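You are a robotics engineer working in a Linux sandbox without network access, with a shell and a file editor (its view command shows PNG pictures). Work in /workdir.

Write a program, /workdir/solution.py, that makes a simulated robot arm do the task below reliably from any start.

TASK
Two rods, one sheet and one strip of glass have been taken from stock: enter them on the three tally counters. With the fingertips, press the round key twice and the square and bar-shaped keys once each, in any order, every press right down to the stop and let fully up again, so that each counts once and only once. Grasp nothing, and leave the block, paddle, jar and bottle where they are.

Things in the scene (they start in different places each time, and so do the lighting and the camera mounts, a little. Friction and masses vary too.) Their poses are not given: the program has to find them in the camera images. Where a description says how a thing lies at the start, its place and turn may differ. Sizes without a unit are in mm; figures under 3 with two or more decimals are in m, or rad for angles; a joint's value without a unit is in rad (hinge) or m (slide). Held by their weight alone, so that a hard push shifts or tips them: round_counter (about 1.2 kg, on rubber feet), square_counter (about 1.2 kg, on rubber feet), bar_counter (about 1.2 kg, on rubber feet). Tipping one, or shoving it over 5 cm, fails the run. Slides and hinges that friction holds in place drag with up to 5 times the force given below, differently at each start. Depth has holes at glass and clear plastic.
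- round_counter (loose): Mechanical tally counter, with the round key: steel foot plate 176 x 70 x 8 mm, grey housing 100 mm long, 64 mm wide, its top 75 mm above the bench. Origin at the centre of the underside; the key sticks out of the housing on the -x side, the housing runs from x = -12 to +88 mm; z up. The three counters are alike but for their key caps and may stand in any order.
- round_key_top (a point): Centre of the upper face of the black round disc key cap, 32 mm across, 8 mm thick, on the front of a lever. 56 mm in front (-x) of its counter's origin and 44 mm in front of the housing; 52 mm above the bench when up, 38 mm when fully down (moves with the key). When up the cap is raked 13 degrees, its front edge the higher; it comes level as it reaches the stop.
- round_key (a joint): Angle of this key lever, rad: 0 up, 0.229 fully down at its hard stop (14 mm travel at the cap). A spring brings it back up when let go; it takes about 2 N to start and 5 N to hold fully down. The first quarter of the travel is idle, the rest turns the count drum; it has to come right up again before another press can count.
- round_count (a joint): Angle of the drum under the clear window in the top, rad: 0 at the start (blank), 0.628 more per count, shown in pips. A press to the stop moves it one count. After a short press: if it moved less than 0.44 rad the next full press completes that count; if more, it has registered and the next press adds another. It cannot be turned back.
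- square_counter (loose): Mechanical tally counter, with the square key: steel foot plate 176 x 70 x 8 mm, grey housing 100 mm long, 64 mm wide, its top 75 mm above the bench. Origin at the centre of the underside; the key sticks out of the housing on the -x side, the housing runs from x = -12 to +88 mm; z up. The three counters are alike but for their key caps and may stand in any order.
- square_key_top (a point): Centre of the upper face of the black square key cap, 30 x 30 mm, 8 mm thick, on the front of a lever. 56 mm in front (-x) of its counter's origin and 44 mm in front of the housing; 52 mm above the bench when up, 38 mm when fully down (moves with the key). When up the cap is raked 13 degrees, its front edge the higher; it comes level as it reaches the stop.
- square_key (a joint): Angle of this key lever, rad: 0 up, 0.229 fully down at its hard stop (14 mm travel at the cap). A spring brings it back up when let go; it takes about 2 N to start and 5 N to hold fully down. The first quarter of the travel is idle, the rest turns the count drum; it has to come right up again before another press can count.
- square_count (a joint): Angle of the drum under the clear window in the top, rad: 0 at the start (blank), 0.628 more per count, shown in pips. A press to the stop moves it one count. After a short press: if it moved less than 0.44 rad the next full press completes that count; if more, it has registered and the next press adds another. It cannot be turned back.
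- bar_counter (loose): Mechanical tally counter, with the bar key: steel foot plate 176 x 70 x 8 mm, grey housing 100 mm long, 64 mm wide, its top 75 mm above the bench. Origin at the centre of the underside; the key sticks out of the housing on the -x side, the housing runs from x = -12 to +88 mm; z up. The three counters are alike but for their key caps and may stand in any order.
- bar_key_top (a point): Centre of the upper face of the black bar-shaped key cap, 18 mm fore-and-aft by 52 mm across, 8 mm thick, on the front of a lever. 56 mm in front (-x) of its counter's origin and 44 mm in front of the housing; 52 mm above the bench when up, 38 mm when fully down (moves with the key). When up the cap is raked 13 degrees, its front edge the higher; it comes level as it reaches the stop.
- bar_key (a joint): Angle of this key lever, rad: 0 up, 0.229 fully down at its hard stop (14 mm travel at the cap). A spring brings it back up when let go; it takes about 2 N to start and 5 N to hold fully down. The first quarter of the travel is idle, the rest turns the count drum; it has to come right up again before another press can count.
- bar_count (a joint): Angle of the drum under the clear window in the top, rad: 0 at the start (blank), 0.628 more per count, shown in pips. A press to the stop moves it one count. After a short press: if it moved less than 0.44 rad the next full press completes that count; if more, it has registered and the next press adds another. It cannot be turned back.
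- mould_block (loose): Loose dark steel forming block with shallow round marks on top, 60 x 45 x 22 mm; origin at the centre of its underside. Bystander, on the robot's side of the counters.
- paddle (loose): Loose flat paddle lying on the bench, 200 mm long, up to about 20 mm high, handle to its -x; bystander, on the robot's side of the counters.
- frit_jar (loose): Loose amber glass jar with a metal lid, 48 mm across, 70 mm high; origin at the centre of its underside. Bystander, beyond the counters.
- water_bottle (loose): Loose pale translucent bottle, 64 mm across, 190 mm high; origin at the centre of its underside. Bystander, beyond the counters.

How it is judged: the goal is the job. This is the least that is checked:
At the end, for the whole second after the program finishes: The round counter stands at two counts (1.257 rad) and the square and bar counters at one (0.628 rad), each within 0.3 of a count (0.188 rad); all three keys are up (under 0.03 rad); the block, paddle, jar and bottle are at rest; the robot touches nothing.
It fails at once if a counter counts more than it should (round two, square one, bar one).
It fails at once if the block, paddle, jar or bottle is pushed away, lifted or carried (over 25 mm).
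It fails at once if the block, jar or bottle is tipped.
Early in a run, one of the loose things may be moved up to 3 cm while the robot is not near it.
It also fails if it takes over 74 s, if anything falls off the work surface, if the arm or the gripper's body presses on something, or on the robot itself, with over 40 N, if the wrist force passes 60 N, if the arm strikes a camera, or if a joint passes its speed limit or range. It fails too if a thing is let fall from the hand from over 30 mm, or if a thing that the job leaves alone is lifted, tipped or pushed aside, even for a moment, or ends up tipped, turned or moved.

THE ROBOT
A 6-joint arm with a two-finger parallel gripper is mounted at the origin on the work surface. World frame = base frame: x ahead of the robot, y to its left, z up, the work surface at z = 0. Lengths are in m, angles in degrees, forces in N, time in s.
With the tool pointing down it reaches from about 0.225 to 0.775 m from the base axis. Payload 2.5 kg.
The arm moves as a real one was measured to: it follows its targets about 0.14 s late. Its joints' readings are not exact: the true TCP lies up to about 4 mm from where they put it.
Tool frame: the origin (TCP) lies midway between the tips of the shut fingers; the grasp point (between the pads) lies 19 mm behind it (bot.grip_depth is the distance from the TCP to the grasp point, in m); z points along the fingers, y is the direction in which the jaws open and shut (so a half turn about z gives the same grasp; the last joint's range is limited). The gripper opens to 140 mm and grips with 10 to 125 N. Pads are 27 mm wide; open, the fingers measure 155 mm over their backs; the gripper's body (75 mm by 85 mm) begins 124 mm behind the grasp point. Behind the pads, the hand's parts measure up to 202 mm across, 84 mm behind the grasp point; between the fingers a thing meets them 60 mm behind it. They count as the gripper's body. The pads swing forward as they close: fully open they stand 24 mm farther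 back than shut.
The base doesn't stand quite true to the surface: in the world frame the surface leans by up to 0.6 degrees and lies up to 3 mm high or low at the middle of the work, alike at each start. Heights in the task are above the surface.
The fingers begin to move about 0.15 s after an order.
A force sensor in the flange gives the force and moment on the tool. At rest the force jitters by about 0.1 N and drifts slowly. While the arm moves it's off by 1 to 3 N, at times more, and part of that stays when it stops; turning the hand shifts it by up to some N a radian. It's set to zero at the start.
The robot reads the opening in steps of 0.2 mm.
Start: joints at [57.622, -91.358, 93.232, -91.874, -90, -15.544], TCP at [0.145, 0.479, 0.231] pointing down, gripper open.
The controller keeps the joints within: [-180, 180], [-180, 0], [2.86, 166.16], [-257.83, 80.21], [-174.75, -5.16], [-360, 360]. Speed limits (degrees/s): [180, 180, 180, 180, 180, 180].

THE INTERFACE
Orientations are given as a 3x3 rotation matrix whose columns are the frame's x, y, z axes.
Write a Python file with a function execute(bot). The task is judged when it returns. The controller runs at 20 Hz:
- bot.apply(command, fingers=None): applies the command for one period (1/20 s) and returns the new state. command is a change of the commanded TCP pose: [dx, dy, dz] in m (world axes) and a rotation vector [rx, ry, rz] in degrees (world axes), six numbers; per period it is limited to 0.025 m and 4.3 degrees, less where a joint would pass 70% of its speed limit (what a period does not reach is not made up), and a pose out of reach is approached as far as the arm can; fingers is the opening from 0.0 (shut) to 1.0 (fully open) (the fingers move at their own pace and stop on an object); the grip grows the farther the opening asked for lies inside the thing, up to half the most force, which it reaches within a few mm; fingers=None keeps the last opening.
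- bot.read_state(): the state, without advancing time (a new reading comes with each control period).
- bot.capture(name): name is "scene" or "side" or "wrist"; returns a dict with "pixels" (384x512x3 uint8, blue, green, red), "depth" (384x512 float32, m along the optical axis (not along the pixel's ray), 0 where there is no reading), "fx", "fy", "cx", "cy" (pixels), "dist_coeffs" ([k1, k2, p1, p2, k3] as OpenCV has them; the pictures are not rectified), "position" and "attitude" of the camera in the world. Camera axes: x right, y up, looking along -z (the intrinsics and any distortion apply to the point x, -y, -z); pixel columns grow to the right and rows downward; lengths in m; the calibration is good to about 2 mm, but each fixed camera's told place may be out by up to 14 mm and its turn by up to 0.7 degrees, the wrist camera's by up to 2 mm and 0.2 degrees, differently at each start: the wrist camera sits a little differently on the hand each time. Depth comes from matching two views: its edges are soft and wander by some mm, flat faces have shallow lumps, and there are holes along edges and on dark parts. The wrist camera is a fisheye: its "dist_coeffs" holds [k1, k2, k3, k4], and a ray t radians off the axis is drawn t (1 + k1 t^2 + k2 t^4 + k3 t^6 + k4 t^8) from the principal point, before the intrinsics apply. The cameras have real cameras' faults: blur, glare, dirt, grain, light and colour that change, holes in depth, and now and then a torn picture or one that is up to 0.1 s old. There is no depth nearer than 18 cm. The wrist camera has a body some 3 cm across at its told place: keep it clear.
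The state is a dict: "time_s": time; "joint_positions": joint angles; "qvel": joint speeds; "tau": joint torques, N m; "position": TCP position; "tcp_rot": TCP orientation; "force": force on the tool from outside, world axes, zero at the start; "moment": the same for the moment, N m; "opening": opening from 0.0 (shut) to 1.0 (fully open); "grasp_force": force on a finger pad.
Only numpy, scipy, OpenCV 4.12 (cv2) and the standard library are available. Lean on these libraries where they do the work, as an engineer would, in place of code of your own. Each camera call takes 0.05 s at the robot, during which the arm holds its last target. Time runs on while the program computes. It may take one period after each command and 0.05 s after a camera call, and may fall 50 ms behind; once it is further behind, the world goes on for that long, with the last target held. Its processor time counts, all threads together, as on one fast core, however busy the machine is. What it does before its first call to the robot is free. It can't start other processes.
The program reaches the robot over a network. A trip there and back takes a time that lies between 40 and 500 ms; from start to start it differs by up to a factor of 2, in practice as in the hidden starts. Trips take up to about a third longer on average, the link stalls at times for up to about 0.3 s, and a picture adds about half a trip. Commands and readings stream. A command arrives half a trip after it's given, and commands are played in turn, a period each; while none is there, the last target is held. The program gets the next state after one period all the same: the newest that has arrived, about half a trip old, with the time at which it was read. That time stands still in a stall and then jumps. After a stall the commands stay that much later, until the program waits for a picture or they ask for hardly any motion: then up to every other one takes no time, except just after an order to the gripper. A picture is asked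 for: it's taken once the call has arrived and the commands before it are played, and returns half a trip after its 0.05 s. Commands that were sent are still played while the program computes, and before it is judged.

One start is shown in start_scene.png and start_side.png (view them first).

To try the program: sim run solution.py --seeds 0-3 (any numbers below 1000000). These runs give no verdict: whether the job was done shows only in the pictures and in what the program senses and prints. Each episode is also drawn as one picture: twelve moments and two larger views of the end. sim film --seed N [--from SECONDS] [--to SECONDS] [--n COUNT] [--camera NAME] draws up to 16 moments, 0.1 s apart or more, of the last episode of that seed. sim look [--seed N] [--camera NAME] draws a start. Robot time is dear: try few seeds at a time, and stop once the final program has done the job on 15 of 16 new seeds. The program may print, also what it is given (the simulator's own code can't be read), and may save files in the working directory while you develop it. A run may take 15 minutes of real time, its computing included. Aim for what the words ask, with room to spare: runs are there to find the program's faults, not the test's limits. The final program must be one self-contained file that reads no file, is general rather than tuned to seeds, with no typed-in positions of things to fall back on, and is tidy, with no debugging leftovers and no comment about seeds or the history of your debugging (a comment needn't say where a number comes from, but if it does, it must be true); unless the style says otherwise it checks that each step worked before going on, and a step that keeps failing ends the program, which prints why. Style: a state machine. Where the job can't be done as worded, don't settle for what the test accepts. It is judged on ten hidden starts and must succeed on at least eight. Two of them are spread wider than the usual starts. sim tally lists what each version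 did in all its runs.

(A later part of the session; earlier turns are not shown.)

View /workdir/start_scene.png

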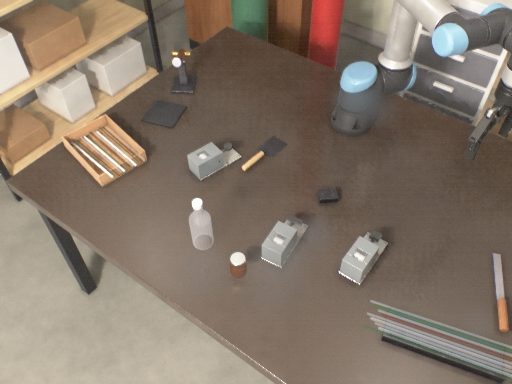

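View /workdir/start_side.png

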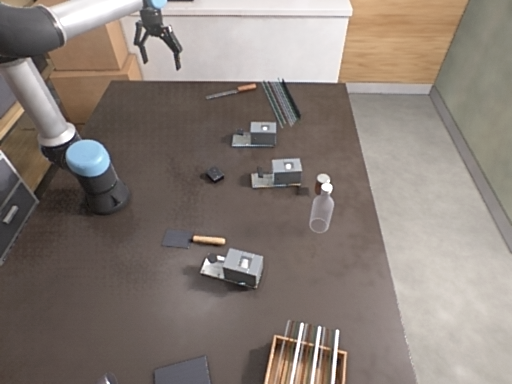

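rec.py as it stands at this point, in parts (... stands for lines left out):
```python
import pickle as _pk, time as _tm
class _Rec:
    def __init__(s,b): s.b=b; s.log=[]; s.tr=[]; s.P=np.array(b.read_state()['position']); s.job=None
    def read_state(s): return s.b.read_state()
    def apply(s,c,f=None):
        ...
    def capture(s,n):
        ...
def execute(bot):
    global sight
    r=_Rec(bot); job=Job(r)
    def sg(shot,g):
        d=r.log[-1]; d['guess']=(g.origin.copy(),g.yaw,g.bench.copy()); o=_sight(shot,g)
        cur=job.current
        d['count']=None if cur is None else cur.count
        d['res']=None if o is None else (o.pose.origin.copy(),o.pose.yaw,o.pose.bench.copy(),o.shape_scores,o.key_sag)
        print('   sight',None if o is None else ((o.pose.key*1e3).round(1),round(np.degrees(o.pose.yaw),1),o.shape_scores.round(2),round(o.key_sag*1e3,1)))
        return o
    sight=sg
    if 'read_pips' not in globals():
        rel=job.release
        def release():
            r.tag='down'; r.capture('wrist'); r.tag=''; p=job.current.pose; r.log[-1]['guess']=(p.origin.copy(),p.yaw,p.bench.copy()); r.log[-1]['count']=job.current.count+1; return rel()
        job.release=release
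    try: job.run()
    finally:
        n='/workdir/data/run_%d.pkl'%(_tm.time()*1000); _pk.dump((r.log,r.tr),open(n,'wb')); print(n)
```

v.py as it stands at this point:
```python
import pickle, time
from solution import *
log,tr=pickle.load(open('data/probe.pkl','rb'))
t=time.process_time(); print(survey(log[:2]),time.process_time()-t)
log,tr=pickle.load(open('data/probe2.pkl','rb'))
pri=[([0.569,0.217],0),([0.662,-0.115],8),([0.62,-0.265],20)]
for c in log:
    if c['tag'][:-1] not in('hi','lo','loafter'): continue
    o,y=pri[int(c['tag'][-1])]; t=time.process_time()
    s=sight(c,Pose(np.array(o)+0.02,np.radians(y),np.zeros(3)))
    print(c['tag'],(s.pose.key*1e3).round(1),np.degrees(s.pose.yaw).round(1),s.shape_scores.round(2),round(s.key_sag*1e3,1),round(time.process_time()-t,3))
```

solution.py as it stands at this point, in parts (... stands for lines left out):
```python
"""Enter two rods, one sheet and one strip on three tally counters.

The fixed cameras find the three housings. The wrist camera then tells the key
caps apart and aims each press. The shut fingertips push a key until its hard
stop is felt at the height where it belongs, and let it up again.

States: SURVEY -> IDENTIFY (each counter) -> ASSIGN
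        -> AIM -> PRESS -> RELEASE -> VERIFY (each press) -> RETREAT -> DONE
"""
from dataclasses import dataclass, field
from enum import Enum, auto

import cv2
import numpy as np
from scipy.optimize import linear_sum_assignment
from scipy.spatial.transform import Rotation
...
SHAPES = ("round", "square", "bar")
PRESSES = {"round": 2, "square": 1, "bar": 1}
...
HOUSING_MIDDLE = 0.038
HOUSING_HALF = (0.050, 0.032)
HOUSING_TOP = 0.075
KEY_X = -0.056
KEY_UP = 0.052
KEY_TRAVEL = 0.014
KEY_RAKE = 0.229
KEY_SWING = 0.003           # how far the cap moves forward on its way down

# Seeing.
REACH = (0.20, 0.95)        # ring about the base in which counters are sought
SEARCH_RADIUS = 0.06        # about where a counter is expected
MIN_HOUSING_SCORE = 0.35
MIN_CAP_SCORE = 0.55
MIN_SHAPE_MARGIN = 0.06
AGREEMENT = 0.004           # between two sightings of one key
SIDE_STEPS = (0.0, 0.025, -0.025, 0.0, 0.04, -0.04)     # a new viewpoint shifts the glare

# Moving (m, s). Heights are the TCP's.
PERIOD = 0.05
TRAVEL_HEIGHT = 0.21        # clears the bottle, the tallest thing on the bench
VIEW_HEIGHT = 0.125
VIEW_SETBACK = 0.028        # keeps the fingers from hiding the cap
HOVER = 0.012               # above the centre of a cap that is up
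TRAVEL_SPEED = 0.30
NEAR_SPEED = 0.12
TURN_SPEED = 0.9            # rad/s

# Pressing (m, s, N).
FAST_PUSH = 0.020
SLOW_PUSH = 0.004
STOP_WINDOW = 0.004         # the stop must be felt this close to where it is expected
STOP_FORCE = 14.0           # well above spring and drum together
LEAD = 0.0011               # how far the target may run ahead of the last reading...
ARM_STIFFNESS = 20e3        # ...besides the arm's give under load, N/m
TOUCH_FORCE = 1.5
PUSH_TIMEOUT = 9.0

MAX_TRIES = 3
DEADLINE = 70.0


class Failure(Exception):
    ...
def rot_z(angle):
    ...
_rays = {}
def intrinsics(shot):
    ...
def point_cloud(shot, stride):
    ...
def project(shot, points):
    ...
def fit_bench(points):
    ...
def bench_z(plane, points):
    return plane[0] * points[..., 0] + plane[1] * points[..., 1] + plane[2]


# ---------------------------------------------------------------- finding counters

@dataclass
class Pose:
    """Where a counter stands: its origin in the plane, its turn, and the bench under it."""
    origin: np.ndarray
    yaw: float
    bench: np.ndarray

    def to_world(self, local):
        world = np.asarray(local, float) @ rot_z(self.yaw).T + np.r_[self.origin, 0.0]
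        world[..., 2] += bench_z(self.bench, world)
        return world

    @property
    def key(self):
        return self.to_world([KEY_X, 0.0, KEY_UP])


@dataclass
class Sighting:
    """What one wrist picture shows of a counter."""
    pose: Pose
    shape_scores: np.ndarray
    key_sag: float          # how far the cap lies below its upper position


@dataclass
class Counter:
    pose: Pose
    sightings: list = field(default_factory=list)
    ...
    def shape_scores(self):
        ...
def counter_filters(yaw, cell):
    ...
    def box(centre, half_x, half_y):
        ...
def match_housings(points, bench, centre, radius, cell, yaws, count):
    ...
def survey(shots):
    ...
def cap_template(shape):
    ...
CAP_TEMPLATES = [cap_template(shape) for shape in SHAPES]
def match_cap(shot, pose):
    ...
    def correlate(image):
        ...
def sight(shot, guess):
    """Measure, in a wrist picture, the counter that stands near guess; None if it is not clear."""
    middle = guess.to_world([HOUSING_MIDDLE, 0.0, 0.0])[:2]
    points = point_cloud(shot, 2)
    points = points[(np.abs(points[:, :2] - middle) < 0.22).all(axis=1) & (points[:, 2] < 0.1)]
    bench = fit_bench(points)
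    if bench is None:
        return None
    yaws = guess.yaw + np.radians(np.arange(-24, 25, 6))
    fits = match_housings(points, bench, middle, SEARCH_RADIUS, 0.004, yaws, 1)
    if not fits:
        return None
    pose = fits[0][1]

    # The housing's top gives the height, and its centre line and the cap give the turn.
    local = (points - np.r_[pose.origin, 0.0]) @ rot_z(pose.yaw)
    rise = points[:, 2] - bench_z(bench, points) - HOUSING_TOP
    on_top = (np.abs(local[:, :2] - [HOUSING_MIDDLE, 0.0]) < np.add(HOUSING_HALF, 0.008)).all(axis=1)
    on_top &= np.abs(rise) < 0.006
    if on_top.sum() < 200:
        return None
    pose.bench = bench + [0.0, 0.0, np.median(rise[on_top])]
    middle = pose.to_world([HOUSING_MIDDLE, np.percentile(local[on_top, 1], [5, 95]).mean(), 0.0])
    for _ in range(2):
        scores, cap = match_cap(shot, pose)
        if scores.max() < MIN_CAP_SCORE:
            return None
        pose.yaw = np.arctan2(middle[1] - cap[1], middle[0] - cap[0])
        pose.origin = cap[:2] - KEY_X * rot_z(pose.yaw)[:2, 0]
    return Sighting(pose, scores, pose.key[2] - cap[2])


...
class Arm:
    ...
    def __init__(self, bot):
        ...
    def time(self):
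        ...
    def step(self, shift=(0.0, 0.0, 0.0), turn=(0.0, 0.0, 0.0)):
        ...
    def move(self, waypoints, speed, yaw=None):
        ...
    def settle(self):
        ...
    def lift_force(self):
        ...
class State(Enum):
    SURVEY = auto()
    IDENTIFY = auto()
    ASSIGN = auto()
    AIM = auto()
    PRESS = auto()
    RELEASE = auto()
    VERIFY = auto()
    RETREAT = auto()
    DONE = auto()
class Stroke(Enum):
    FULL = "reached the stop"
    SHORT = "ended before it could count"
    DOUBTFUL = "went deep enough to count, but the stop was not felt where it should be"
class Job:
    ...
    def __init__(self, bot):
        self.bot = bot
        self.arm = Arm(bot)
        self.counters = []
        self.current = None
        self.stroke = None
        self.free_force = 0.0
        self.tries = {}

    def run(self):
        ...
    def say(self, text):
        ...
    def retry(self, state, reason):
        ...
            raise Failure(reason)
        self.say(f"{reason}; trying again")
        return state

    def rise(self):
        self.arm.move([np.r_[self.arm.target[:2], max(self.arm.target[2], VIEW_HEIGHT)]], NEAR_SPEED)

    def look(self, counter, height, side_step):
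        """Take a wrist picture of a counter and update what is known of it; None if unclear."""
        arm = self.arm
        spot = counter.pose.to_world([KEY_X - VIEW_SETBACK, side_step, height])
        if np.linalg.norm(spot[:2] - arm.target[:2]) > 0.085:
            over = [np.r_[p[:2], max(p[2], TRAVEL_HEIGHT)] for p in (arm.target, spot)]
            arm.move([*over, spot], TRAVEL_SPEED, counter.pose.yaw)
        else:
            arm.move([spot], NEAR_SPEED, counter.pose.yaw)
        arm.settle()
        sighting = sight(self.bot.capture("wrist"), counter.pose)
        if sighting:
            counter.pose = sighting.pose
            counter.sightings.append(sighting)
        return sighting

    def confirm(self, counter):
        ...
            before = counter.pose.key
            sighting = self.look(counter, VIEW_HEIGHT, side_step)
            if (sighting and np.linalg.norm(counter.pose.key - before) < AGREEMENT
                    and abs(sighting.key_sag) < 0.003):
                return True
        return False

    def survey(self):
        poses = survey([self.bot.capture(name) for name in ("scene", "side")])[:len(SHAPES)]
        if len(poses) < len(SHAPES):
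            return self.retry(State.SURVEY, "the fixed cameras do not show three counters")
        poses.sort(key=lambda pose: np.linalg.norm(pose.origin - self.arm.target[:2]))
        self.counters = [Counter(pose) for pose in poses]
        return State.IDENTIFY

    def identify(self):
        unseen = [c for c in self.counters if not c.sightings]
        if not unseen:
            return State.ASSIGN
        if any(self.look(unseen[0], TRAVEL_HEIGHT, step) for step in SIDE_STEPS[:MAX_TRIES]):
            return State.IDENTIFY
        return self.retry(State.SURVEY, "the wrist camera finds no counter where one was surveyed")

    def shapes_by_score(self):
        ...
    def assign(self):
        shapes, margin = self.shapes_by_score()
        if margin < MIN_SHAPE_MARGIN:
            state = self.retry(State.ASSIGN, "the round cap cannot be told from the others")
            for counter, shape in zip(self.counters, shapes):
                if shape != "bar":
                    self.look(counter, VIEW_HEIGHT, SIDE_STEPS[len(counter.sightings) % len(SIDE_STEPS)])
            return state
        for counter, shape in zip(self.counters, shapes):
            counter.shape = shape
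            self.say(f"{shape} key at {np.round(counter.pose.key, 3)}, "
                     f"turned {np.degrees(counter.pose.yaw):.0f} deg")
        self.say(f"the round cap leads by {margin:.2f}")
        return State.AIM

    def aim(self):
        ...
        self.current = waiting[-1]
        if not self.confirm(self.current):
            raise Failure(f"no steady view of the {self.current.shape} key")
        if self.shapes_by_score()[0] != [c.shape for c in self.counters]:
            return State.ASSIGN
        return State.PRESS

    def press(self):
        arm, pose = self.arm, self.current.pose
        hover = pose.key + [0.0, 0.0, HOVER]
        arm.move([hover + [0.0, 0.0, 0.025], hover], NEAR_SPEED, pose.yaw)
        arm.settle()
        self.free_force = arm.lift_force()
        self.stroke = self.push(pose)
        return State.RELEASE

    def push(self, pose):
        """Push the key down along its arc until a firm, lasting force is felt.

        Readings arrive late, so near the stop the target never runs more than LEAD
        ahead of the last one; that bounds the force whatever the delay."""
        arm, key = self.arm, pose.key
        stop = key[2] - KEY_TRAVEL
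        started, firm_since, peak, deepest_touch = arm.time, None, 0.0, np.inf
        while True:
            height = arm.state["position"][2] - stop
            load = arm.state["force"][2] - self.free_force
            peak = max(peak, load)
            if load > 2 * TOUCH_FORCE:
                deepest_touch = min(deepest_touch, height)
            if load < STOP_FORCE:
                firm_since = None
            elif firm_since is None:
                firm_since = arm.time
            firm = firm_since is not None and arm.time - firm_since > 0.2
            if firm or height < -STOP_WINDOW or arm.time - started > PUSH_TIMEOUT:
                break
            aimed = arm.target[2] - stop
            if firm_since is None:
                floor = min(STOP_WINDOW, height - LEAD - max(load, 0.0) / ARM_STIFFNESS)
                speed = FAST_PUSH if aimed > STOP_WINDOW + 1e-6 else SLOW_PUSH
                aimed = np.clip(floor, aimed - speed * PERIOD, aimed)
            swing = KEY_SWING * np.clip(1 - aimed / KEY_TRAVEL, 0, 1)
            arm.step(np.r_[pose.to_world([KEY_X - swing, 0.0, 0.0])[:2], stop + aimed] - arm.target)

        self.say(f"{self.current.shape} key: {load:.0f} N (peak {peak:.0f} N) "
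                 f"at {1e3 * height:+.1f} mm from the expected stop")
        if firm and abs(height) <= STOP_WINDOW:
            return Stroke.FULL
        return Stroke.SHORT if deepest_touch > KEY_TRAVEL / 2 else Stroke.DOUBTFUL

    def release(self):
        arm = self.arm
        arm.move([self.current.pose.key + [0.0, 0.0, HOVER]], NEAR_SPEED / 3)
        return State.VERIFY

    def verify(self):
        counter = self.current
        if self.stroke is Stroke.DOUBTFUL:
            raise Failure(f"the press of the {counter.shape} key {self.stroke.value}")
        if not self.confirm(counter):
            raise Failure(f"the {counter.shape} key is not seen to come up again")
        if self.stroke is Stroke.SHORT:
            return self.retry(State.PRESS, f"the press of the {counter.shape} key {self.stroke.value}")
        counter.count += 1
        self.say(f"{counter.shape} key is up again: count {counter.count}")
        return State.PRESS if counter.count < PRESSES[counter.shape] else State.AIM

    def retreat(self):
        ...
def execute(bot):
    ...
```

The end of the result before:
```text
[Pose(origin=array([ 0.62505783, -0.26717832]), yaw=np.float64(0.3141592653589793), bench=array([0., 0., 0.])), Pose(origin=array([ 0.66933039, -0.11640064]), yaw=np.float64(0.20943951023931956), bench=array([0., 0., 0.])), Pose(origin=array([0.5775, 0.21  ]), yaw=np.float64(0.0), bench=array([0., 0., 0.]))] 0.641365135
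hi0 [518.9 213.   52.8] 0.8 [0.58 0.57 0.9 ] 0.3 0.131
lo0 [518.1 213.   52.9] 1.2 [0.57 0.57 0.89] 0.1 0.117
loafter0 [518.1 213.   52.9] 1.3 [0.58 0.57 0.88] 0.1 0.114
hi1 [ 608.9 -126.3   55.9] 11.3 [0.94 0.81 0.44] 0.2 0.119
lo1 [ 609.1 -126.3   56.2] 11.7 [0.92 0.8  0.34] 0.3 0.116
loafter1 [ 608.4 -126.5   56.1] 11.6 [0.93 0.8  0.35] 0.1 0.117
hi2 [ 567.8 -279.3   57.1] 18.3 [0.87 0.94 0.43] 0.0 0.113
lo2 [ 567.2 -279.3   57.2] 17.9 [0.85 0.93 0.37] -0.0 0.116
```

```bash
cd /workdir; cat solution.py rec.py > dev.py; sim run dev.py --seeds 2-4
```

```text
seed 2: ran (48.91 s, 0.11 s of it while the program computed)
  peaks (forces smoothed over 0.04 s; joint_speed as a share of its limit): {'wrist_N': 17.71, 'joint_speed': 0.2}
  printed:
       sight (array([481.3, 264.8,  51.2]), np.float64(-9.8), array([0.88, 0.77, 0.44], dtype=float32), np.float64(0.1))
       sight (array([565.2, 112.8,  52.7]), np.float64(-9.8), array([0.82, 0.87, 0.44], dtype=float32), np.float64(0.1))
       sight (array([ 551.9, -280.1,   56.1]), np.float64(-13.2), array([0.59, 0.57, 0.87], dtype=float32), np.float64(0.1))
    [  6.0 s] round key at [0.481 0.265 0.051], turned -10 deg
    [  6.0 s] square key at [0.565 0.113 0.053], turned -10 deg
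    [  6.0 s] bar key at [ 0.552 -0.28   0.056], turned -13 deg
    [  6.0 s] the round cap leads by 0.16
       sight (array([ 550.9, -279.8,   56.3]), np.float64(-13.6), array([0.58, 0.61, 0.92], dtype=float32), np.float64(0.1))
    [ 15.8 s] bar key: 14 N (peak 14 N) at +1.0 mm from the expected stop
       sight (array([ 550.9, -279. ,   56.3]), np.float64(-13.9), array([0.59, 0.6 , 0.93], dtype=float32), np.float64(0.0))
    [ 18.2 s] bar key is up again: count 1
       sight (array([565.5, 112.6,  52.9]), np.float64(-9.4), array([0.79, 0.88, 0.42], dtype=float32), np.float64(0.1))
    [ 26.4 s] square key: 17 N (peak 17 N) at +0.9 mm from the expected stop
       sight (array([565.4, 112.7,  52.9]), np.float64(-9.8), array([0.8 , 0.9 , 0.43], dtype=float32), np.float64(0.2))
    [ 28.8 s] square key is up again: count 1
       sight (array([481.7, 265.7,  51.4]), np.float64(-9.9), array([0.87, 0.78, 0.4 ], dtype=float32), np.float64(0.3))
    [ 36.3 s] round key: 17 N (peak 17 N) at +0.9 mm from the expected stop
       sight (array([481.6, 265.7,  51.4]), np.float64(-10.2), array([0.87, 0.78, 0.4 ], dtype=float32), np.float64(0.2))
    [ 38.8 s] round key is up again: count 1
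    [ 44.0 s] round key: 17 N (peak 17 N) at +0.9 mm from the expected stop
       sight (array([481.8, 265.6,  51.4]), np.float64(-9.8), array([0.88, 0.78, 0.4 ], dtype=float32), np.float64(0.4))
    [ 46.4 s] round key is up again: count 2
    [ 47.6 s] done: round 2, square 1, bar 1
    /workdir/data/run_1799217445250.pkl
seed 3: ran (48.28 s, 0.12 s of it while the program computed)
  peaks (forces smoothed over 0.04 s; joint_speed as a share of its limit): {'wrist_N': 18.78, 'joint_speed': 0.2}
  printed:
       sight (array([440.1, 286.6,  52.8]), np.float64(19.2), array([0.55, 0.55, 0.84], dtype=float32), np.float64(0.1))
       sight (array([531.6,  64. ,  54.9]), np.float64(9.0), array([0.86, 0.77, 0.4 ], dtype=float32), np.float64(0.1))
       sight (array([ 484. , -227.5,   57.2]), np.float64(-1.5), array([0.83, 0.87, 0.43], dtype=float32), np.float64(0.3))
    [  5.4 s] bar key at [0.44  0.287 0.053], turned 19 deg
    [  5.4 s] round key at [0.532 0.064 0.055], turned 9 deg
    [  5.4 s] square key at [ 0.484 -0.228  0.057], turned -2 deg
    [  5.4 s] the round cap leads by 0.13
       sight (array([ 482.9, -227.5,   57.2]), np.float64(-1.4), array([0.84, 0.9 , 0.46], dtype=float32), np.float64(-0.0))
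    [ 12.8 s] square key: 18 N (peak 18 N) at -0.7 mm from the expected stop
       sight (array([ 482.7, -227.4,   57.2]), np.float64(-1.3), array([0.83, 0.9 , 0.45], dtype=float32), np.float64(-0.1))
    [ 15.2 s] square key is up again: count 1
       sight (array([532.5,  64.1,  54.9]), np.float64(8.5), array([0.89, 0.77, 0.39], dtype=float32), np.float64(0.4))
    [ 24.0 s] round key: 17 N (peak 17 N) at -0.8 mm from the expected stop
       sight (array([532. ,  64. ,  54.9]), np.float64(8.9), array([0.88, 0.77, 0.39], dtype=float32), np.float64(0.2))
    [ 26.4 s] round key is up again: count 1
    [ 32.9 s] round key: 17 N (peak 17 N) at -0.7 mm from the expected stop
       sight (array([531.8,  64. ,  55. ]), np.float64(8.4), array([0.88, 0.76, 0.39], dtype=float32), np.float64(0.4))
    [ 35.3 s] round key is up again: count 2
       sight (array([439.1, 287.1,  52.8]), np.float64(18.8), array([0.57, 0.57, 0.88], dtype=float32), np.float64(-0.0))
    [ 43.5 s] bar key: 18 N (peak 18 N) at -1.0 mm from the expected stop
       sight (array([440.3, 287.3,  52.8]), np.float64(18.8), array([0.57, 0.57, 0.88], dtype=float32), np.float64(0.3))
    [ 45.9 s] bar key is up again: count 1
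    [ 46.9 s] done: bar 1, round 2, square 1
    /workdir/data/run_1799217446035.pkl
seed 4: ran (49.85 s, 0.13 s of it while the program computed)
  peaks (forces smoothed over 0.04 s; joint_speed as a share of its limit): {'wrist_N': 17.36, 'joint_speed': 0.3}
  printed:
       sight (array([568.7, 217.1,  52.1]), np.float64(-11.8), array([0.85, 0.76, 0.41], dtype=float32), np.float64(0.3))
       sight (array([509.9, -53.3,  53.8]), np.float64(6.5), array([0.78, 0.86, 0.44], dtype=float32), np.float64(0.1))
       sight (array([ 573.4, -184.4,   55.4]), np.float64(-3.4), array([0.56, 0.58, 0.89], dtype=float32), np.float64(-0.1))
    [  5.9 s] round key at [0.569 0.217 0.052], turned -12 deg
    [  5.9 s] square key at [ 0.51  -0.053  0.054], turned 6 deg
    [  5.9 s] bar key at [ 0.573 -0.184  0.055], turned -3 deg
    [  5.9 s] the round cap leads by 0.17
       sight (array([ 573.9, -185.2,   55.3]), np.float64(-2.8), array([0.56, 0.57, 0.9 ], dtype=float32), np.float64(0.1))
    [ 13.3 s] bar key: 15 N (peak 15 N) at +1.3 mm from the expected stop
       sight (array([ 573.9, -184.2,   55.3]), np.float64(-3.5), array([0.59, 0.58, 0.9 ], dtype=float32), np.float64(0.1))
    [ 15.6 s] bar key is up again: count 1
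       sight (array([510.2, -53.3,  53.8]), np.float64(6.4), array([0.79, 0.87, 0.4 ], dtype=float32), np.float64(0.4))
    [ 22.8 s] square key: 17 N (peak 17 N) at +1.2 mm from the expected stop
       sight (array([509.3, -53.4,  53.7]), np.float64(6.3), array([0.77, 0.87, 0.41], dtype=float32), np.float64(-0.2))
    [ 25.2 s] square key is up again: count 1
       sight (array([568.6, 217.1,  51.8]), np.float64(-11.9), array([0.89, 0.76, 0.41], dtype=float32), np.float64(0.2))
    [ 35.6 s] round key: 14 N (peak 14 N) at +1.4 mm from the expected stop
       sight (array([568.6, 217.1,  51.8]), np.float64(-12.0), array([0.9 , 0.77, 0.42], dtype=float32), np.float64(0.1))
    [ 38.1 s] round key is up again: count 1
    [ 45.1 s] round key: 14 N (peak 14 N) at +1.4 mm from the expected stop
       sight (array([568.7, 217. ,  51.9]), np.float64(-11.9), array([0.88, 0.75, 0.41], dtype=float32), np.float64(0.2))
    [ 47.4 s] round key is up again: count 2
    [ 48.5 s] done: round 2, square 1, bar 1
    /workdir/data/run_1799217450246.pkl
seed 2 drawn, picture: /workdir/pics/film_5_2.png
seed 3 drawn, picture: /workdir/pics/film_5_3.png
seed 4 drawn, picture: /workdir/pics/film_5_4.png
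3 run
```

```bash
cd /workdir; cat > an.py <<'EOF'
import pickle,sys,glob
from solution import *
files=sorted(glob.glob('data/run_*.pkl'))[-int(sys.argv[1]):]
rows=[];plots=[]
for f in files:
    log,tr=pickle.load(open(f,'rb')); ims=[]
    for c in log:
        if c['name']!='wrist' or c.get('count') is None: continue
        if c['state']['position'][2]>0.1 and '-a' not in sys.argv: continue
        p=Pose(*(c['res'][:3] if c.get('res') else c['guess']))
        gx,gy=np.mgrid[44:-45:-1,44:-45:-1]*0.0005
        w=cv2.remap(c['pixels'],project(c,p.to_world(np.dstack([0.04+gx,gy,0*gx+0.07])))[0],None,cv2.INTER_CUBIC)
        w=cv2.resize(w,None,fx=1.5,fy=1.5); cv2.putText(w,str(c['count']),(3,14),0,0.5,(0,0,255),1); ims.append(w)
    rows.append(ims)
    T=np.array([s['time_s'] for s in tr]); Z=np.array([s['position'][2] for s in tr]); C=np.array([s['cmd'][2] for s in tr]); F=np.array([s['force'] for s in tr])
    im=np.full((220,1500,3),255,np.uint8)
    for v in range(0,25,5): cv2.line(im,(0,200-v*8),(1500,200-v*8),(220,220,220))
    for y,col in (((Z-0.035)*5000,(0,0,0)),((C-0.035)*5000,(0,160,0)),(F[:,2]*8,(0,0,255)),(-F[:,0]*8,(255,0,0))):
        cv2.polylines(im,[np.c_[T*24,200-np.clip(y,-20,200)].astype(np.int32)],False,col)
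    plots.append(im)
n=max(map(len,rows)); cv2.imwrite('m.png',np.vstack([np.hstack(r+[r[0]*0]*(n-len(r))) for r in rows])); cv2.imwrite('d.png',np.vstack(plots))
EOF
python3 an.py 3 -a
```

View /workdir/m.png

View /workdir/d.png

View /workdir/pics/film_5_4.png

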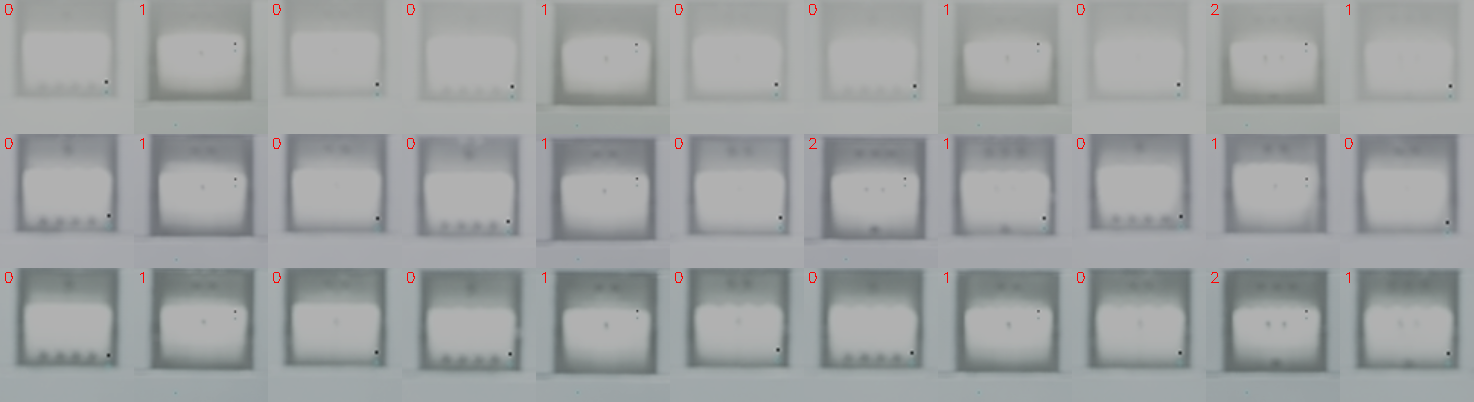

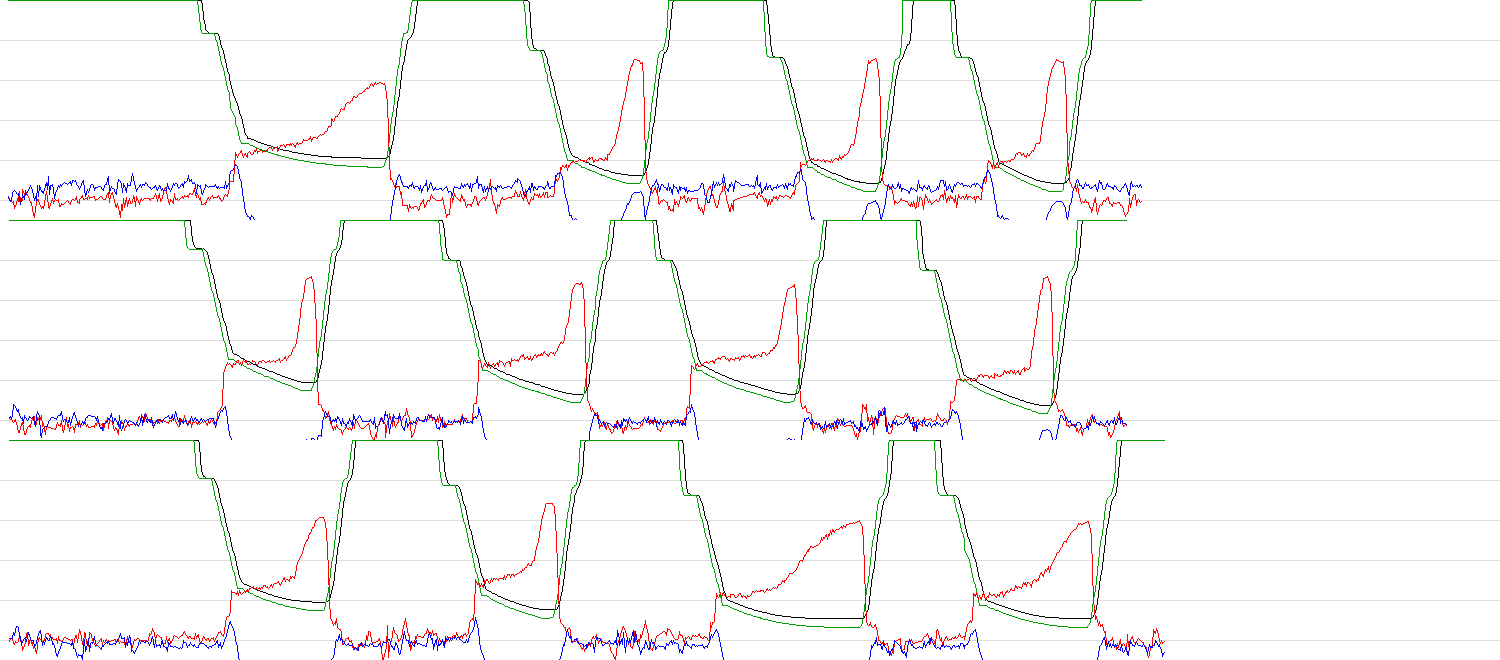

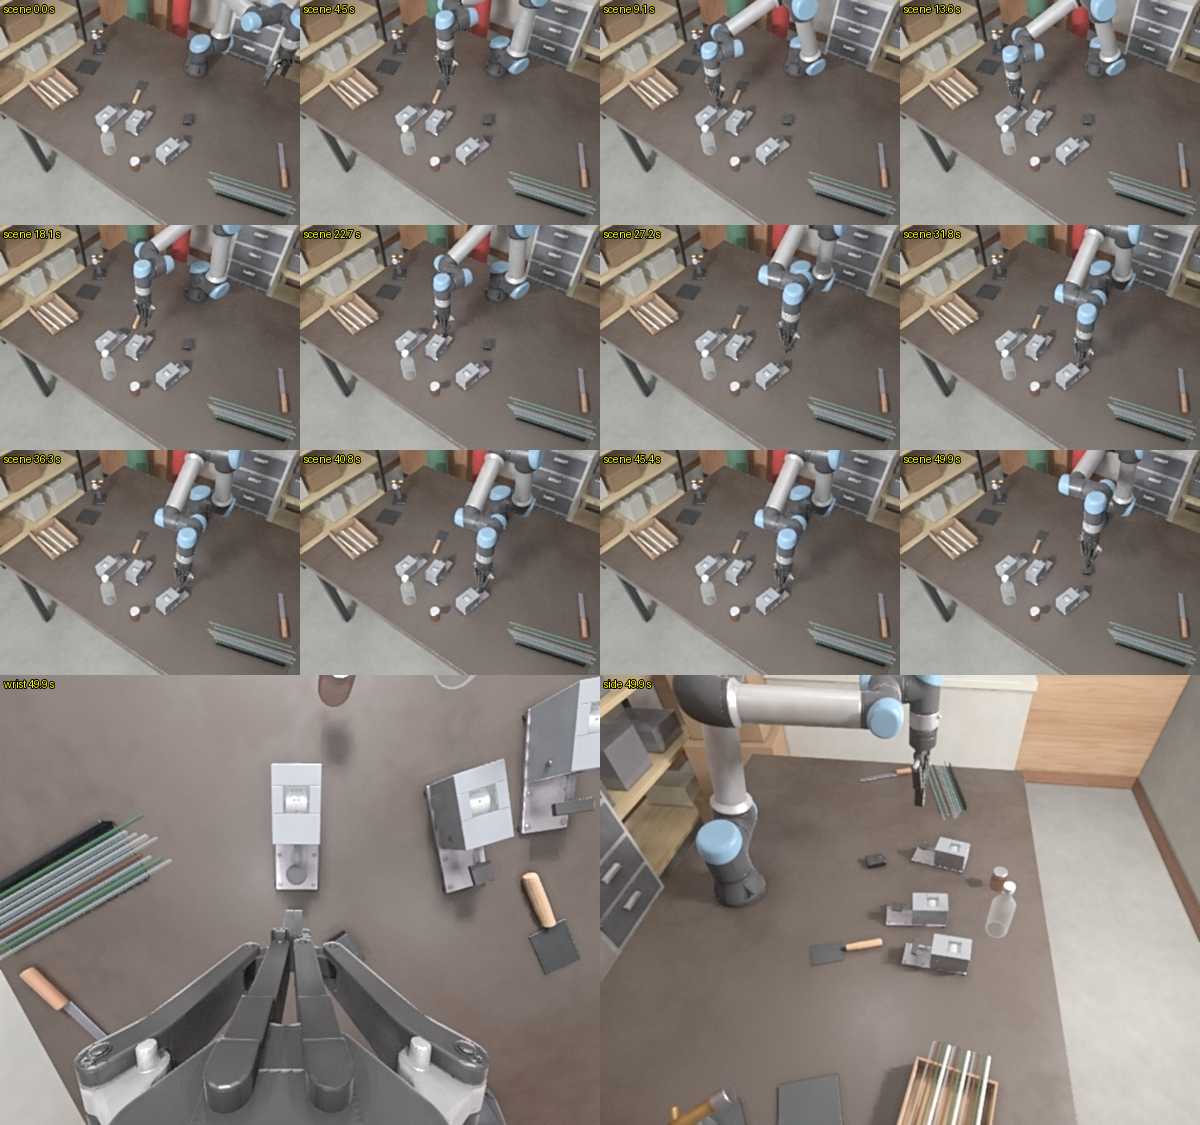

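```bash
cd /workdir; cat > v.py <<'EOF'
import pickle,sys,glob
from solution import *
files=sorted(glob.glob('data/run_*.pkl'))
log,tr=pickle.load(open(files[2],'rb'))
for s in tr[::2]:
    if 28<s['time_s']<36 and s['position'][2]<0.06 and (s['time_s']<31 or int(s['time_s']*10)%4==0): print(round(s['time_s'],2),(s['cmd']*1e3).round(2),(s['position']*1e3).round(2),s['force'].round(1))
rows=[]
for f in files:
    log,tr=pickle.load(open(f,'rb')); ims=[]
    print(np.percentile([c['state']['time_s'] for c in log[:1]],50))
    for c in log:
        if c['tag']!='down': continue
        p=Pose(*c['guess'])
        gx,gy=np.mgrid[44:-45:-1,44:-45:-1]*0.0005
        g=cv2.cvtColor(c['pixels'],cv2.COLOR_BGR2GRAY).astype(np.float32)
        w=cv2.remap(g,project(c,p.to_world(np.dstack([0.04+gx,gy,0*gx+0.07])))[0],None,cv2.INTER_LINEAR)
        w=cv2.GaussianBlur(w,(0,0),1)
        b=cv2.morphologyEx(w,cv2.MORPH_BLACKHAT,cv2.getStructuringElement(cv2.MORPH_ELLIPSE,(9,9)))
        sub=b[25:55,30:60]; i,j=np.unravel_index(sub.argmax(),sub.shape); print(c['count'],sub.max().round(1),np.median(sub).round(2),gx[i+25,0],gy[0,j+30])
        ims.append(np.clip(b*25,0,255).astype(np.uint8))
    rows.append(np.hstack(ims))
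cv2.imwrite('m.png',cv2.resize(np.vstack(rows),None,fx=3,fy=3))
EOF
python3 v.py
```

View /workdir/m.png

```text
29.41 [568.63 217.13  55.84] [568.64 217.14  59.58] [0.8 3.5 0.3]
29.51 [568.63 217.13  53.84] [568.63 217.13  57.59] [ 0.5  3.2 -0.1]
29.61 [568.63 217.13  51.84] [568.63 217.15  55.63] [-0.3  3.8  2.2]
29.71 [568.21 217.22  49.84] [568.56 217.18  53.67] [-0.4  3.7  2.2]
29.81 [567.79 217.31  47.84] [568.39 217.26  51.69] [-1.1  3.9  4.3]
29.92 [567.37 217.4   45.84] [568.17 217.35  49.75] [-0.7  3.3  5.4]
30.01 [566.95 217.48  43.84] [567.97 217.37  48.02] [0.5 3.2 6. ]
30.11 [566.53 217.57  41.84] [567.78 217.4   46.13] [1.8 3.3 5.7]
30.22 [566.53 217.57  41.84] [567.63 217.42  44.13] [4.1 3.3 5.4]
30.31 [566.53 217.57  41.84] [567.58 217.41  43.09] [5.1 2.7 5.3]
30.42 [566.47 217.59  41.55] [567.57 217.41  42.76] [5.5 3.  5.3]
30.51 [566.43 217.59  41.35] [567.57 217.42  42.63] [5.2 3.  5.7]
30.61 [566.38 217.6   41.13] [567.56 217.42  42.4 ] [5.3 3.2 5.6]
30.72 [566.35 217.61  40.97] [567.56 217.41  42.2 ] [5.8 3.1 5.5]
30.81 [566.3  217.62  40.75] [567.54 217.41  42.03] [5.5 2.8 5.8]
30.92 [566.26 217.63  40.55] [567.54 217.42  41.85] [5.6 3.  5.3]
31.21 [566.16 217.65  40.08] [567.5  217.42  41.35] [6.3 2.7 5.5]
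31.62 [566.03 217.68  39.46] [567.49 217.42  40.78] [7.2 2.1 6.1]
32.01 [565.92 217.7   38.94] [567.47 217.41  40.29] [7.  1.7 6.2]
32.42 [565.84 217.72  38.56] [567.49 217.41  39.92] [7.1 1.6 6.8]
32.81 [565.78 217.73  38.23] [567.49 217.42  39.67] [6.9 1.6 7.8]
33.21 [565.72 217.74  37.97] [567.49 217.43  39.47] [6.6 1.9 9. ]
33.62 [565.69 217.75  37.79] [567.5  217.44  39.39] [ 6.1  1.6 10.9]
34.42 [565.69 217.75  37.6 ] [567.52 217.44  39.3 ] [ 5.4  1.  13.1]
34.81 [565.69 217.75  37.51] [567.53 217.45  39.26] [ 5.1  0.8 13.7]
35.22 [565.69 217.75  37.45] [567.54 217.45  39.24] [ 4.5  1.3 14.1]
35.61 [565.69 217.75  37.43] [567.55 217.46  39.22] [ 4.2  0.9 14.6]
0.0917
1 6.1 0.0 0.0045000000000000005 0.0
1 8.2 0.0 0.0025 -0.001
1 8.4 0.0 0.003 -0.001
2 8.0 0.0 0.003 0.0025
0.0917
1 8.8 0.0 0.0045000000000000005 -0.0005
1 10.1 0.0 0.003 -0.0005
2 8.0 0.0 0.004 0.0015
1 6.5 0.0 0.005 -0.001
0.0917
1 10.8 0.0 0.0045000000000000005 -0.001
1 14.8 0.0 0.003 -0.001
1 15.1 0.0 0.0035 -0.0015
2 17.2 0.0 0.0035 0.0015
```

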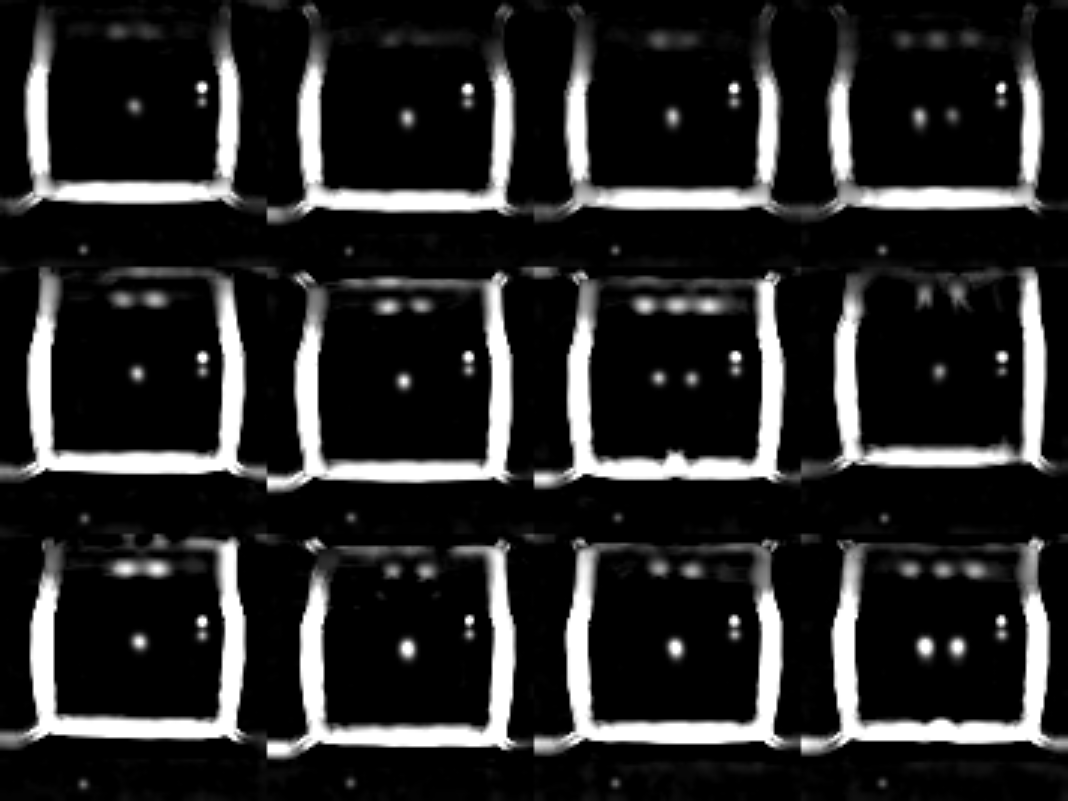

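```bash
cd /workdir; python3 - <<'EOF'
s=open('solution.py').read()
def rep(a,b):
    global s
    assert s.count(a)==1,a
    s=s.replace(a,b)
rep('''stop is felt at the height where it belongs, and let it up again.
''','''stop is felt at the height where it belongs, and let it up again. The wrist
camera reads the pips in the window and checks that the key has come back up.
''')
rep('''KEY_SWING = 0.003           # how far the cap moves forward on its way down
''','''KEY_SWING = 0.0013          # how far the fingertips go forward with the cap on its way down
PIPS_AT = (0.0435, 0.0, 0.070)
''')
rep('''AGREEMENT = 0.004           # between two sightings of one key
SIDE_STEPS = (0.0, 0.025, -0.025, 0.0, 0.04, -0.04)     # a new viewpoint shifts the glare
''','''MIN_PIP_CONTRAST = 2.0      # grey levels
IN_VIEW = 0.018             # a cap farther than this from its expected place may be partly hidden
AGREEMENT = 0.004           # between two sightings of one key
MAX_KEY_SAG = 0.0017        # of a key that is up
''')
rep('''TURN_SPEED = 0.9            # rad/s
''','''TURN_SPEED = 0.9            # rad/s

# Viewpoints to try in turn, as (sideways step, height): each shifts the glare.
HIGH_VIEWS = [(side, TRAVEL_HEIGHT) for side in (0.0, 0.02, -0.02, 0.04, -0.04)]
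CLOSE_VIEWS = [(0.0, VIEW_HEIGHT), (0.015, VIEW_HEIGHT), (-0.02, TRAVEL_HEIGHT),
               (-0.03, VIEW_HEIGHT), (0.04, TRAVEL_HEIGHT), (0.03, VIEW_HEIGHT)]
''')
rep('''SLOW_PUSH = 0.004
''','''SLOW_PUSH = 0.004
CREEP = 0.0008
''')
rep('''LEAD = 0.0011               # how far the target may run ahead of the last reading...
ARM_STIFFNESS = 20e3        # ...besides the arm's give under load, N/m
TOUCH_FORCE = 1.5
''','''LEAD = 0.0018               # a target this far ahead of the last reading only creeps on
TOUCH_FORCE = 3.0
''')
rep('''    """What one wrist picture shows of a counter."""
    pose: Pose
    shape_scores: np.ndarray
    key_sag: float          # how far the cap lies below its upper position
''','''    """What one wrist picture shows of a counter; only a rough pose if the cap is not clear."""
    pose: Pose
    shape_scores: np.ndarray = None
    key_sag: float = None   # how far the cap lies below its upper position
''')
rep('''near guess; None if it is not clear."""''','''near guess; None if it is not seen."""''')
rep('''        if scores.max() < MIN_CAP_SCORE:
            return None
''','''        if scores.max() < MIN_CAP_SCORE:
            return Sighting(pose)
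''')
rep('''    return Sighting(pose, scores, pose.key[2] - cap[2])
''','''    if np.linalg.norm(pose.key[:2] - guess.key[:2]) > IN_VIEW:
        return Sighting(pose)
    return Sighting(pose, scores, pose.key[2] - cap[2])


def read_pips(shot, pose):
    """The number of pips in the middle of the window; 0 if it is blank or washed out."""
    grey = cv2.cvtColor(shot["pixels"], cv2.COLOR_BGR2GRAY)
    median = cv2.medianBlur(grey, 3)
    grey = np.where(cv2.absdiff(grey, median) > 40, median, grey)       # dead pixels
    x, y = np.mgrid[-24:25, -24:25] * 0.0005
    pixels, _ = project(shot, pose.to_world(np.dstack([x, y, np.zeros_like(x)]) + PIPS_AT))
    patch = cv2.GaussianBlur(cv2.remap(grey.astype(np.float32), pixels, None, cv2.INTER_LINEAR), (0, 0), 1)
    spots = cv2.morphologyEx(patch, cv2.MORPH_BLACKHAT, cv2.getStructuringElement(cv2.MORPH_ELLIPSE, (9, 9)))
    spots[(np.abs(x) > 0.0035) | (np.abs(y) > 0.007)] = 0
    peaks = (spots == cv2.dilate(spots, np.ones((7, 7)))) & (spots > max(MIN_PIP_CONTRAST, 0.3 * spots.max()))
    return cv2.connectedComponents(peaks.astype(np.uint8))[0] - 1
''')
a=s.index('    def look(self'); b=s.index('    def survey(self')
s=s[:a]+'''    def look(self, counter, view):
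        """Take a wrist picture of a counter and update its pose; None unless the cap is clear."""
        arm = self.arm
        spot = counter.pose.to_world([KEY_X - VIEW_SETBACK, *view])
        if np.linalg.norm(spot[:2] - arm.target[:2]) > 0.085:
            over = [np.r_[p[:2], max(p[2], TRAVEL_HEIGHT)] for p in (arm.target, spot)]
            arm.move([*over, spot], TRAVEL_SPEED, counter.pose.yaw)
        else:
            arm.move([spot], NEAR_SPEED, counter.pose.yaw)
        arm.settle()
        sighting = sight(self.bot.capture("wrist"), counter.pose)
        if sighting is None:
            return None
        counter.pose = sighting.pose
        if sighting.shape_scores is None:
            return None
        counter.sightings.append(sighting)
        return sighting

    def confirm(self, counter):
        """Look until the key is seen to be up and where the look before put it; False if never."""
        for view in CLOSE_VIEWS:
            before = counter.pose.key
            sighting = self.look(counter, view)
            if (sighting and np.linalg.norm(counter.pose.key - before) < AGREEMENT
                    and abs(sighting.key_sag) < MAX_KEY_SAG):
                return True
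        return False

'''+s[b:]
rep('''self.look(unseen[0], TRAVEL_HEIGHT, step) for step in SIDE_STEPS[:MAX_TRIES]''','''self.look(unseen[0], view) for view in HIGH_VIEWS''')
rep('''self.look(counter, VIEW_HEIGHT, SIDE_STEPS[len(counter.sightings) % len(SIDE_STEPS)])''','''self.look(counter, CLOSE_VIEWS[(len(counter.sightings) - 1) % len(CLOSE_VIEWS)])''')
rep('''            counter.shape = shape
''','''            if counter.count > PRESSES[shape]:
                raise Failure(f"the key that was pressed twice now looks {shape}")
            counter.shape = shape
''')
a=s.index('    def press(self'); b=s.index('    def release(self')
s=s[:a]+'''    def press(self):
        arm, counter = self.arm, self.current
        hover = counter.pose.key + [0.0, 0.0, HOVER]
        arm.move([hover + [0.0, 0.0, 0.025], hover], NEAR_SPEED, counter.pose.yaw)
        arm.settle()
        firm, height, load = self.push(counter.pose)
        pips = read_pips(self.bot.capture("wrist"), counter.pose)
        self.say(f"{counter.shape} key: {load:.0f} N, last felt {1e3 * height:+.1f} mm from the "
                 f"expected stop; pips seen: {pips}")

        # Glare can hide the pips, so a stop that is felt in its place is enough by itself.
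        shown = pips == counter.count + 1
        if firm and (abs(height) <= STOP_WINDOW or shown):
            self.stroke = Stroke.FULL
            if not shown:
                self.say("the window does not confirm this count; going by the stop that was felt")
        elif height > KEY_TRAVEL / 2 and not shown:
            self.stroke = Stroke.SHORT
        else:
            self.stroke = Stroke.DOUBTFUL
        return State.RELEASE

    def push(self, pose):
        """Push the key down until a firm, lasting force is felt, or until it is plain that none will be.

        Readings arrive late, so near the stop the target only creeps once it is LEAD ahead
        of the last one. Returns whether the force was firm, the least height above the
        expected stop at which anything was felt, and the last load."""
        arm = self.arm
        stop = pose.key[2] - KEY_TRAVEL
        free_force = arm.lift_force()
        started, firm_since, felt_at = arm.time, None, np.inf
        while True:
            height = arm.state["position"][2] - stop
            load = arm.state["force"][2] - free_force
            if load > TOUCH_FORCE:
                felt_at = min(felt_at, height)
            if load < STOP_FORCE:
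                firm_since = None
            elif firm_since is None:
                firm_since = arm.time
            firm = firm_since is not None and arm.time - firm_since > 0.25
            if firm or height < -1.5 * STOP_WINDOW or arm.time - started > PUSH_TIMEOUT:
                return firm, felt_at, load

            aimed = arm.target[2] - stop
            if firm_since is not None:
                speed = 0.0
            elif aimed - FAST_PUSH * PERIOD > STOP_WINDOW:
                speed = FAST_PUSH
            else:
                speed = SLOW_PUSH if height - aimed < LEAD else CREEP
            aimed -= speed * PERIOD
            swing = KEY_SWING * np.clip(1 - aimed / KEY_TRAVEL, 0, 1)
            arm.step(np.r_[pose.to_world([KEY_X - swing, 0.0, 0.0])[:2], stop + aimed] - arm.target)

'''+s[b:]
rep('''        self.free_force = 0.0
''','')
open('solution.py','w').write(s)
r=open('rec.py').read()
r=r.replace("o.shape_scores.round(2),round(o.key_sag*1e3,1))","o.shape_scores is not None and [round(float(v),2) for v in (*o.shape_scores,o.key_sag*1e3)])").replace("round(np.degrees(o.pose.yaw),1)","round(float(np.degrees(o.pose.yaw)),1)")
a=r.index("    if 'read_pips'"); b=r.index("    try: job.run")
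r=r[:a]+'''    global read_pips
    _rp=read_pips
    def rp(shot,p):
        d=r.log[-1]; d['tag']='down'; d['guess']=(p.origin.copy(),p.yaw,p.bench.copy()); d['count']=job.current.count+1; return _rp(shot,p)
    read_pips=rp
    #HOOK
'''+r[b:]
open('rec.py','w').write(r)
EOF
cat > v.py <<'EOF'
import pickle,glob
from solution import *
for f in sorted(glob.glob('data/run_*.pkl')):
    log,tr=pickle.load(open(f,'rb'))
    print([(c['count'],read_pips(c,Pose(*c['guess']))) for c in log if c['tag']=='down'])
log,tr=pickle.load(open('data/probe2.pkl','rb'))
pri=[([0.574,0.213],0),([0.664,-0.115],8),([0.62,-0.262],20)]
for c in log:
    if c['tag'][:-1] not in('hover','after'): continue
    o,y=pri[int(c['tag'][-1])]
    s=sight(c,Pose(np.array(o)+[0.03,0],np.radians(y),np.zeros(3)))
    print(c['tag'],s and ((s.pose.key*1e3).round(1),np.degrees(s.pose.yaw).round(1),s.shape_scores, read_pips(c,s.pose)))
EOF
python3 v.py
# stress test: make every remembered pose 3 cm wrong after identification
cat solution.py rec.py | sed 's/^    #HOOK/    _as=job.assign\n    def asg():\n        st=_as()\n        if not hasattr(job,"x"):\n            job.x=1\n            for c,d in zip(job.counters,([0.03,0],[-0.03,0],[0.02,0.022])): c.pose.origin=c.pose.origin+d\n        return st\n    job.assign=asg/' > dev2.py; sim run dev2.py --seeds 5-6
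```

```text
[(1, 1), (1, 1), (1, 1), (2, 2)]
[(1, 1), (1, 1), (2, 2), (1, 1)]
[(1, 1), (1, 1), (1, 1), (2, 2)]
hover0 (array([516.5, 203.2,  52.8]), np.float64(6.0), None, 0)
after0 (array([516.5, 203.2,  52.8]), np.float64(6.0), None, 1)
hover1 (array([ 608.4, -128.5,   56. ]), np.float64(14.0), None, 0)
after1 (array([ 608.4, -128.5,   56. ]), np.float64(14.0), None, 1)
hover2 (array([ 569.4, -281.2,   57.2]), np.float64(20.0), None, 0)
seed 5: ran (45.58 s, 0.1 s of it while the program computed)
  peaks (forces smoothed over 0.04 s; joint_speed as a share of its limit): {'wrist_N': 23.45, 'joint_speed': 0.27}
  printed:
       sight (array([496.9, 263.6,  52.4]), -4.7, [0.85, 0.9, 0.41, 0.12])
       sight (array([567.5, -50. ,  55.3]), 8.2, [0.55, 0.54, 0.86, 0.13])
       sight (array([ 489.2, -201. ,   56.3]), -19.5, [0.87, 0.77, 0.43, 0.33])
    [  6.1 s] square key at [0.497 0.264 0.052], turned -5 deg
    [  6.1 s] bar key at [ 0.568 -0.05   0.055], turned 8 deg
    [  6.1 s] round key at [ 0.489 -0.201  0.056], turned -19 deg
    [  6.1 s] the round cap leads by 0.16
       sight (array([ 489.5, -201.2,   56. ]), -19.1, False)
       sight (array([ 489.5, -201.2,   56.1]), -19.3, [0.88, 0.77, 0.44, 0.17])
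    [ 13.2 s] round key: 22 N, last felt +0.1 mm from the expected stop; pips seen: 1
       sight (array([ 489.4, -201.1,   56.1]), -19.3, [0.87, 0.76, 0.48, 0.23])
    [ 15.6 s] round key is up again: count 1
    [ 20.2 s] round key: 23 N, last felt +0.1 mm from the expected stop; pips seen: 2
       sight (array([ 489.4, -201.1,   56. ]), -19.8, [0.91, 0.77, 0.45, 0.12])
    [ 22.6 s] round key is up again: count 2
       sight (array([567.7, -50.1,  55.3]), 8.4, False)
       sight (array([567.7, -50.1,  55.1]), 8.2, [0.57, 0.58, 0.9, -0.07])
    [ 30.2 s] bar key: 22 N, last felt -0.1 mm from the expected stop; pips seen: 1
       sight (array([567.3, -50.2,  55. ]), 8.2, [0.57, 0.57, 0.85, -0.15])
    [ 32.6 s] bar key is up again: count 1
       sight (array([500.5, 263.4,  52.1]), -4.8, False)
       sight (array([498.1, 264.6,  52.2]), -5.0, [0.83, 0.89, 0.37, 0.25])
    [ 40.8 s] square key: 22 N, last felt +0.1 mm from the expected stop; pips seen: 1
       sight (array([497.6, 263.6,  52.2]), -4.5, [0.83, 0.92, 0.37, 0.17])
    [ 43.1 s] square key is up again: count 1
    [ 44.2 s] done: square 1, bar 1, round 2
    /workdir/data/run_1799217789065.pkl
seed 6: ran (51.62 s, 0.12 s of it while the program computed)
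  peaks (forces smoothed over 0.04 s; joint_speed as a share of its limit): {'wrist_N': 24.47, 'joint_speed': 0.21}
  printed:
       sight (array([478. , 353.5,  53. ]), -1.6, [0.83, 0.87, 0.45, 0.02])
       sight (array([531. , 102.1,  55.1]), 4.5, [0.61, 0.62, 0.76, -0.02])
       sight (array([ 438.9, -370.5,   59.1]), -0.3, [0.88, 0.76, 0.39, 0.22])
    [  6.7 s] square key at [0.478 0.354 0.053], turned -2 deg
    [  6.7 s] bar key at [0.531 0.102 0.055], turned 5 deg
    [  6.7 s] round key at [ 0.439 -0.37   0.059], turned -0 deg
    [  6.7 s] the round cap leads by 0.16
       sight (array([ 440.8, -370.5,   59.1]), -0.2, False)
       sight (array([ 439.7, -369.6,   59.1]), -1.1, [0.88, 0.78, 0.37, 0.28])
    [ 14.2 s] round key: 21 N, last felt -1.6 mm from the expected stop; pips seen: 1
       sight (array([ 439.5, -369.5,   59.1]), -1.0, [0.88, 0.76, 0.38, 0.34])
    [ 16.8 s] round key is up again: count 1
    [ 22.0 s] round key: 21 N, last felt -1.6 mm from the expected stop; pips seen: 2
       sight (array([ 439.4, -370.5,   59.1]), -0.3, [0.87, 0.76, 0.37, 0.2])
    [ 24.4 s] round key is up again: count 2
       sight (array([530.5, 103.2,  55.3]), 4.5, False)
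       sight (array([530.4, 102.9,  55.2]), 3.9, [0.58, 0.58, 0.91, -0.27])
    [ 33.6 s] bar key: 23 N, last felt -1.7 mm from the expected stop; pips seen: 1
       sight (array([531.3, 101.7,  55.2]), 4.6, [0.55, 0.56, 0.9, 0.04])
    [ 36.0 s] bar key is up again: count 1
       sight (array([484.3, 352.4,  53. ]), -2.0, False)
       sight (array([478.1, 353.5,  53. ]), -1.8, [0.83, 0.88, 0.45, 0.12])
       sight (array([477. , 353.5,  53.2]), -1.9, [0.83, 0.89, 0.46, 0.08])
    [ 46.6 s] square key: 22 N, last felt -1.6 mm from the expected stop; pips seen: 1
       sight (array([477.8, 353.7,  53. ]), -2.0, [0.82, 0.91, 0.46, -0.04])
    [ 49.2 s] square key is up again: count 1
    [ 50.3 s] done: square 1, bar 1, round 2
    /workdir/data/run_1799217814932.pkl
seed 5 drawn, picture: /workdir/pics/film_7_5.png
seed 6 drawn, picture: /workdir/pics/film_7_6.png
2 run
```

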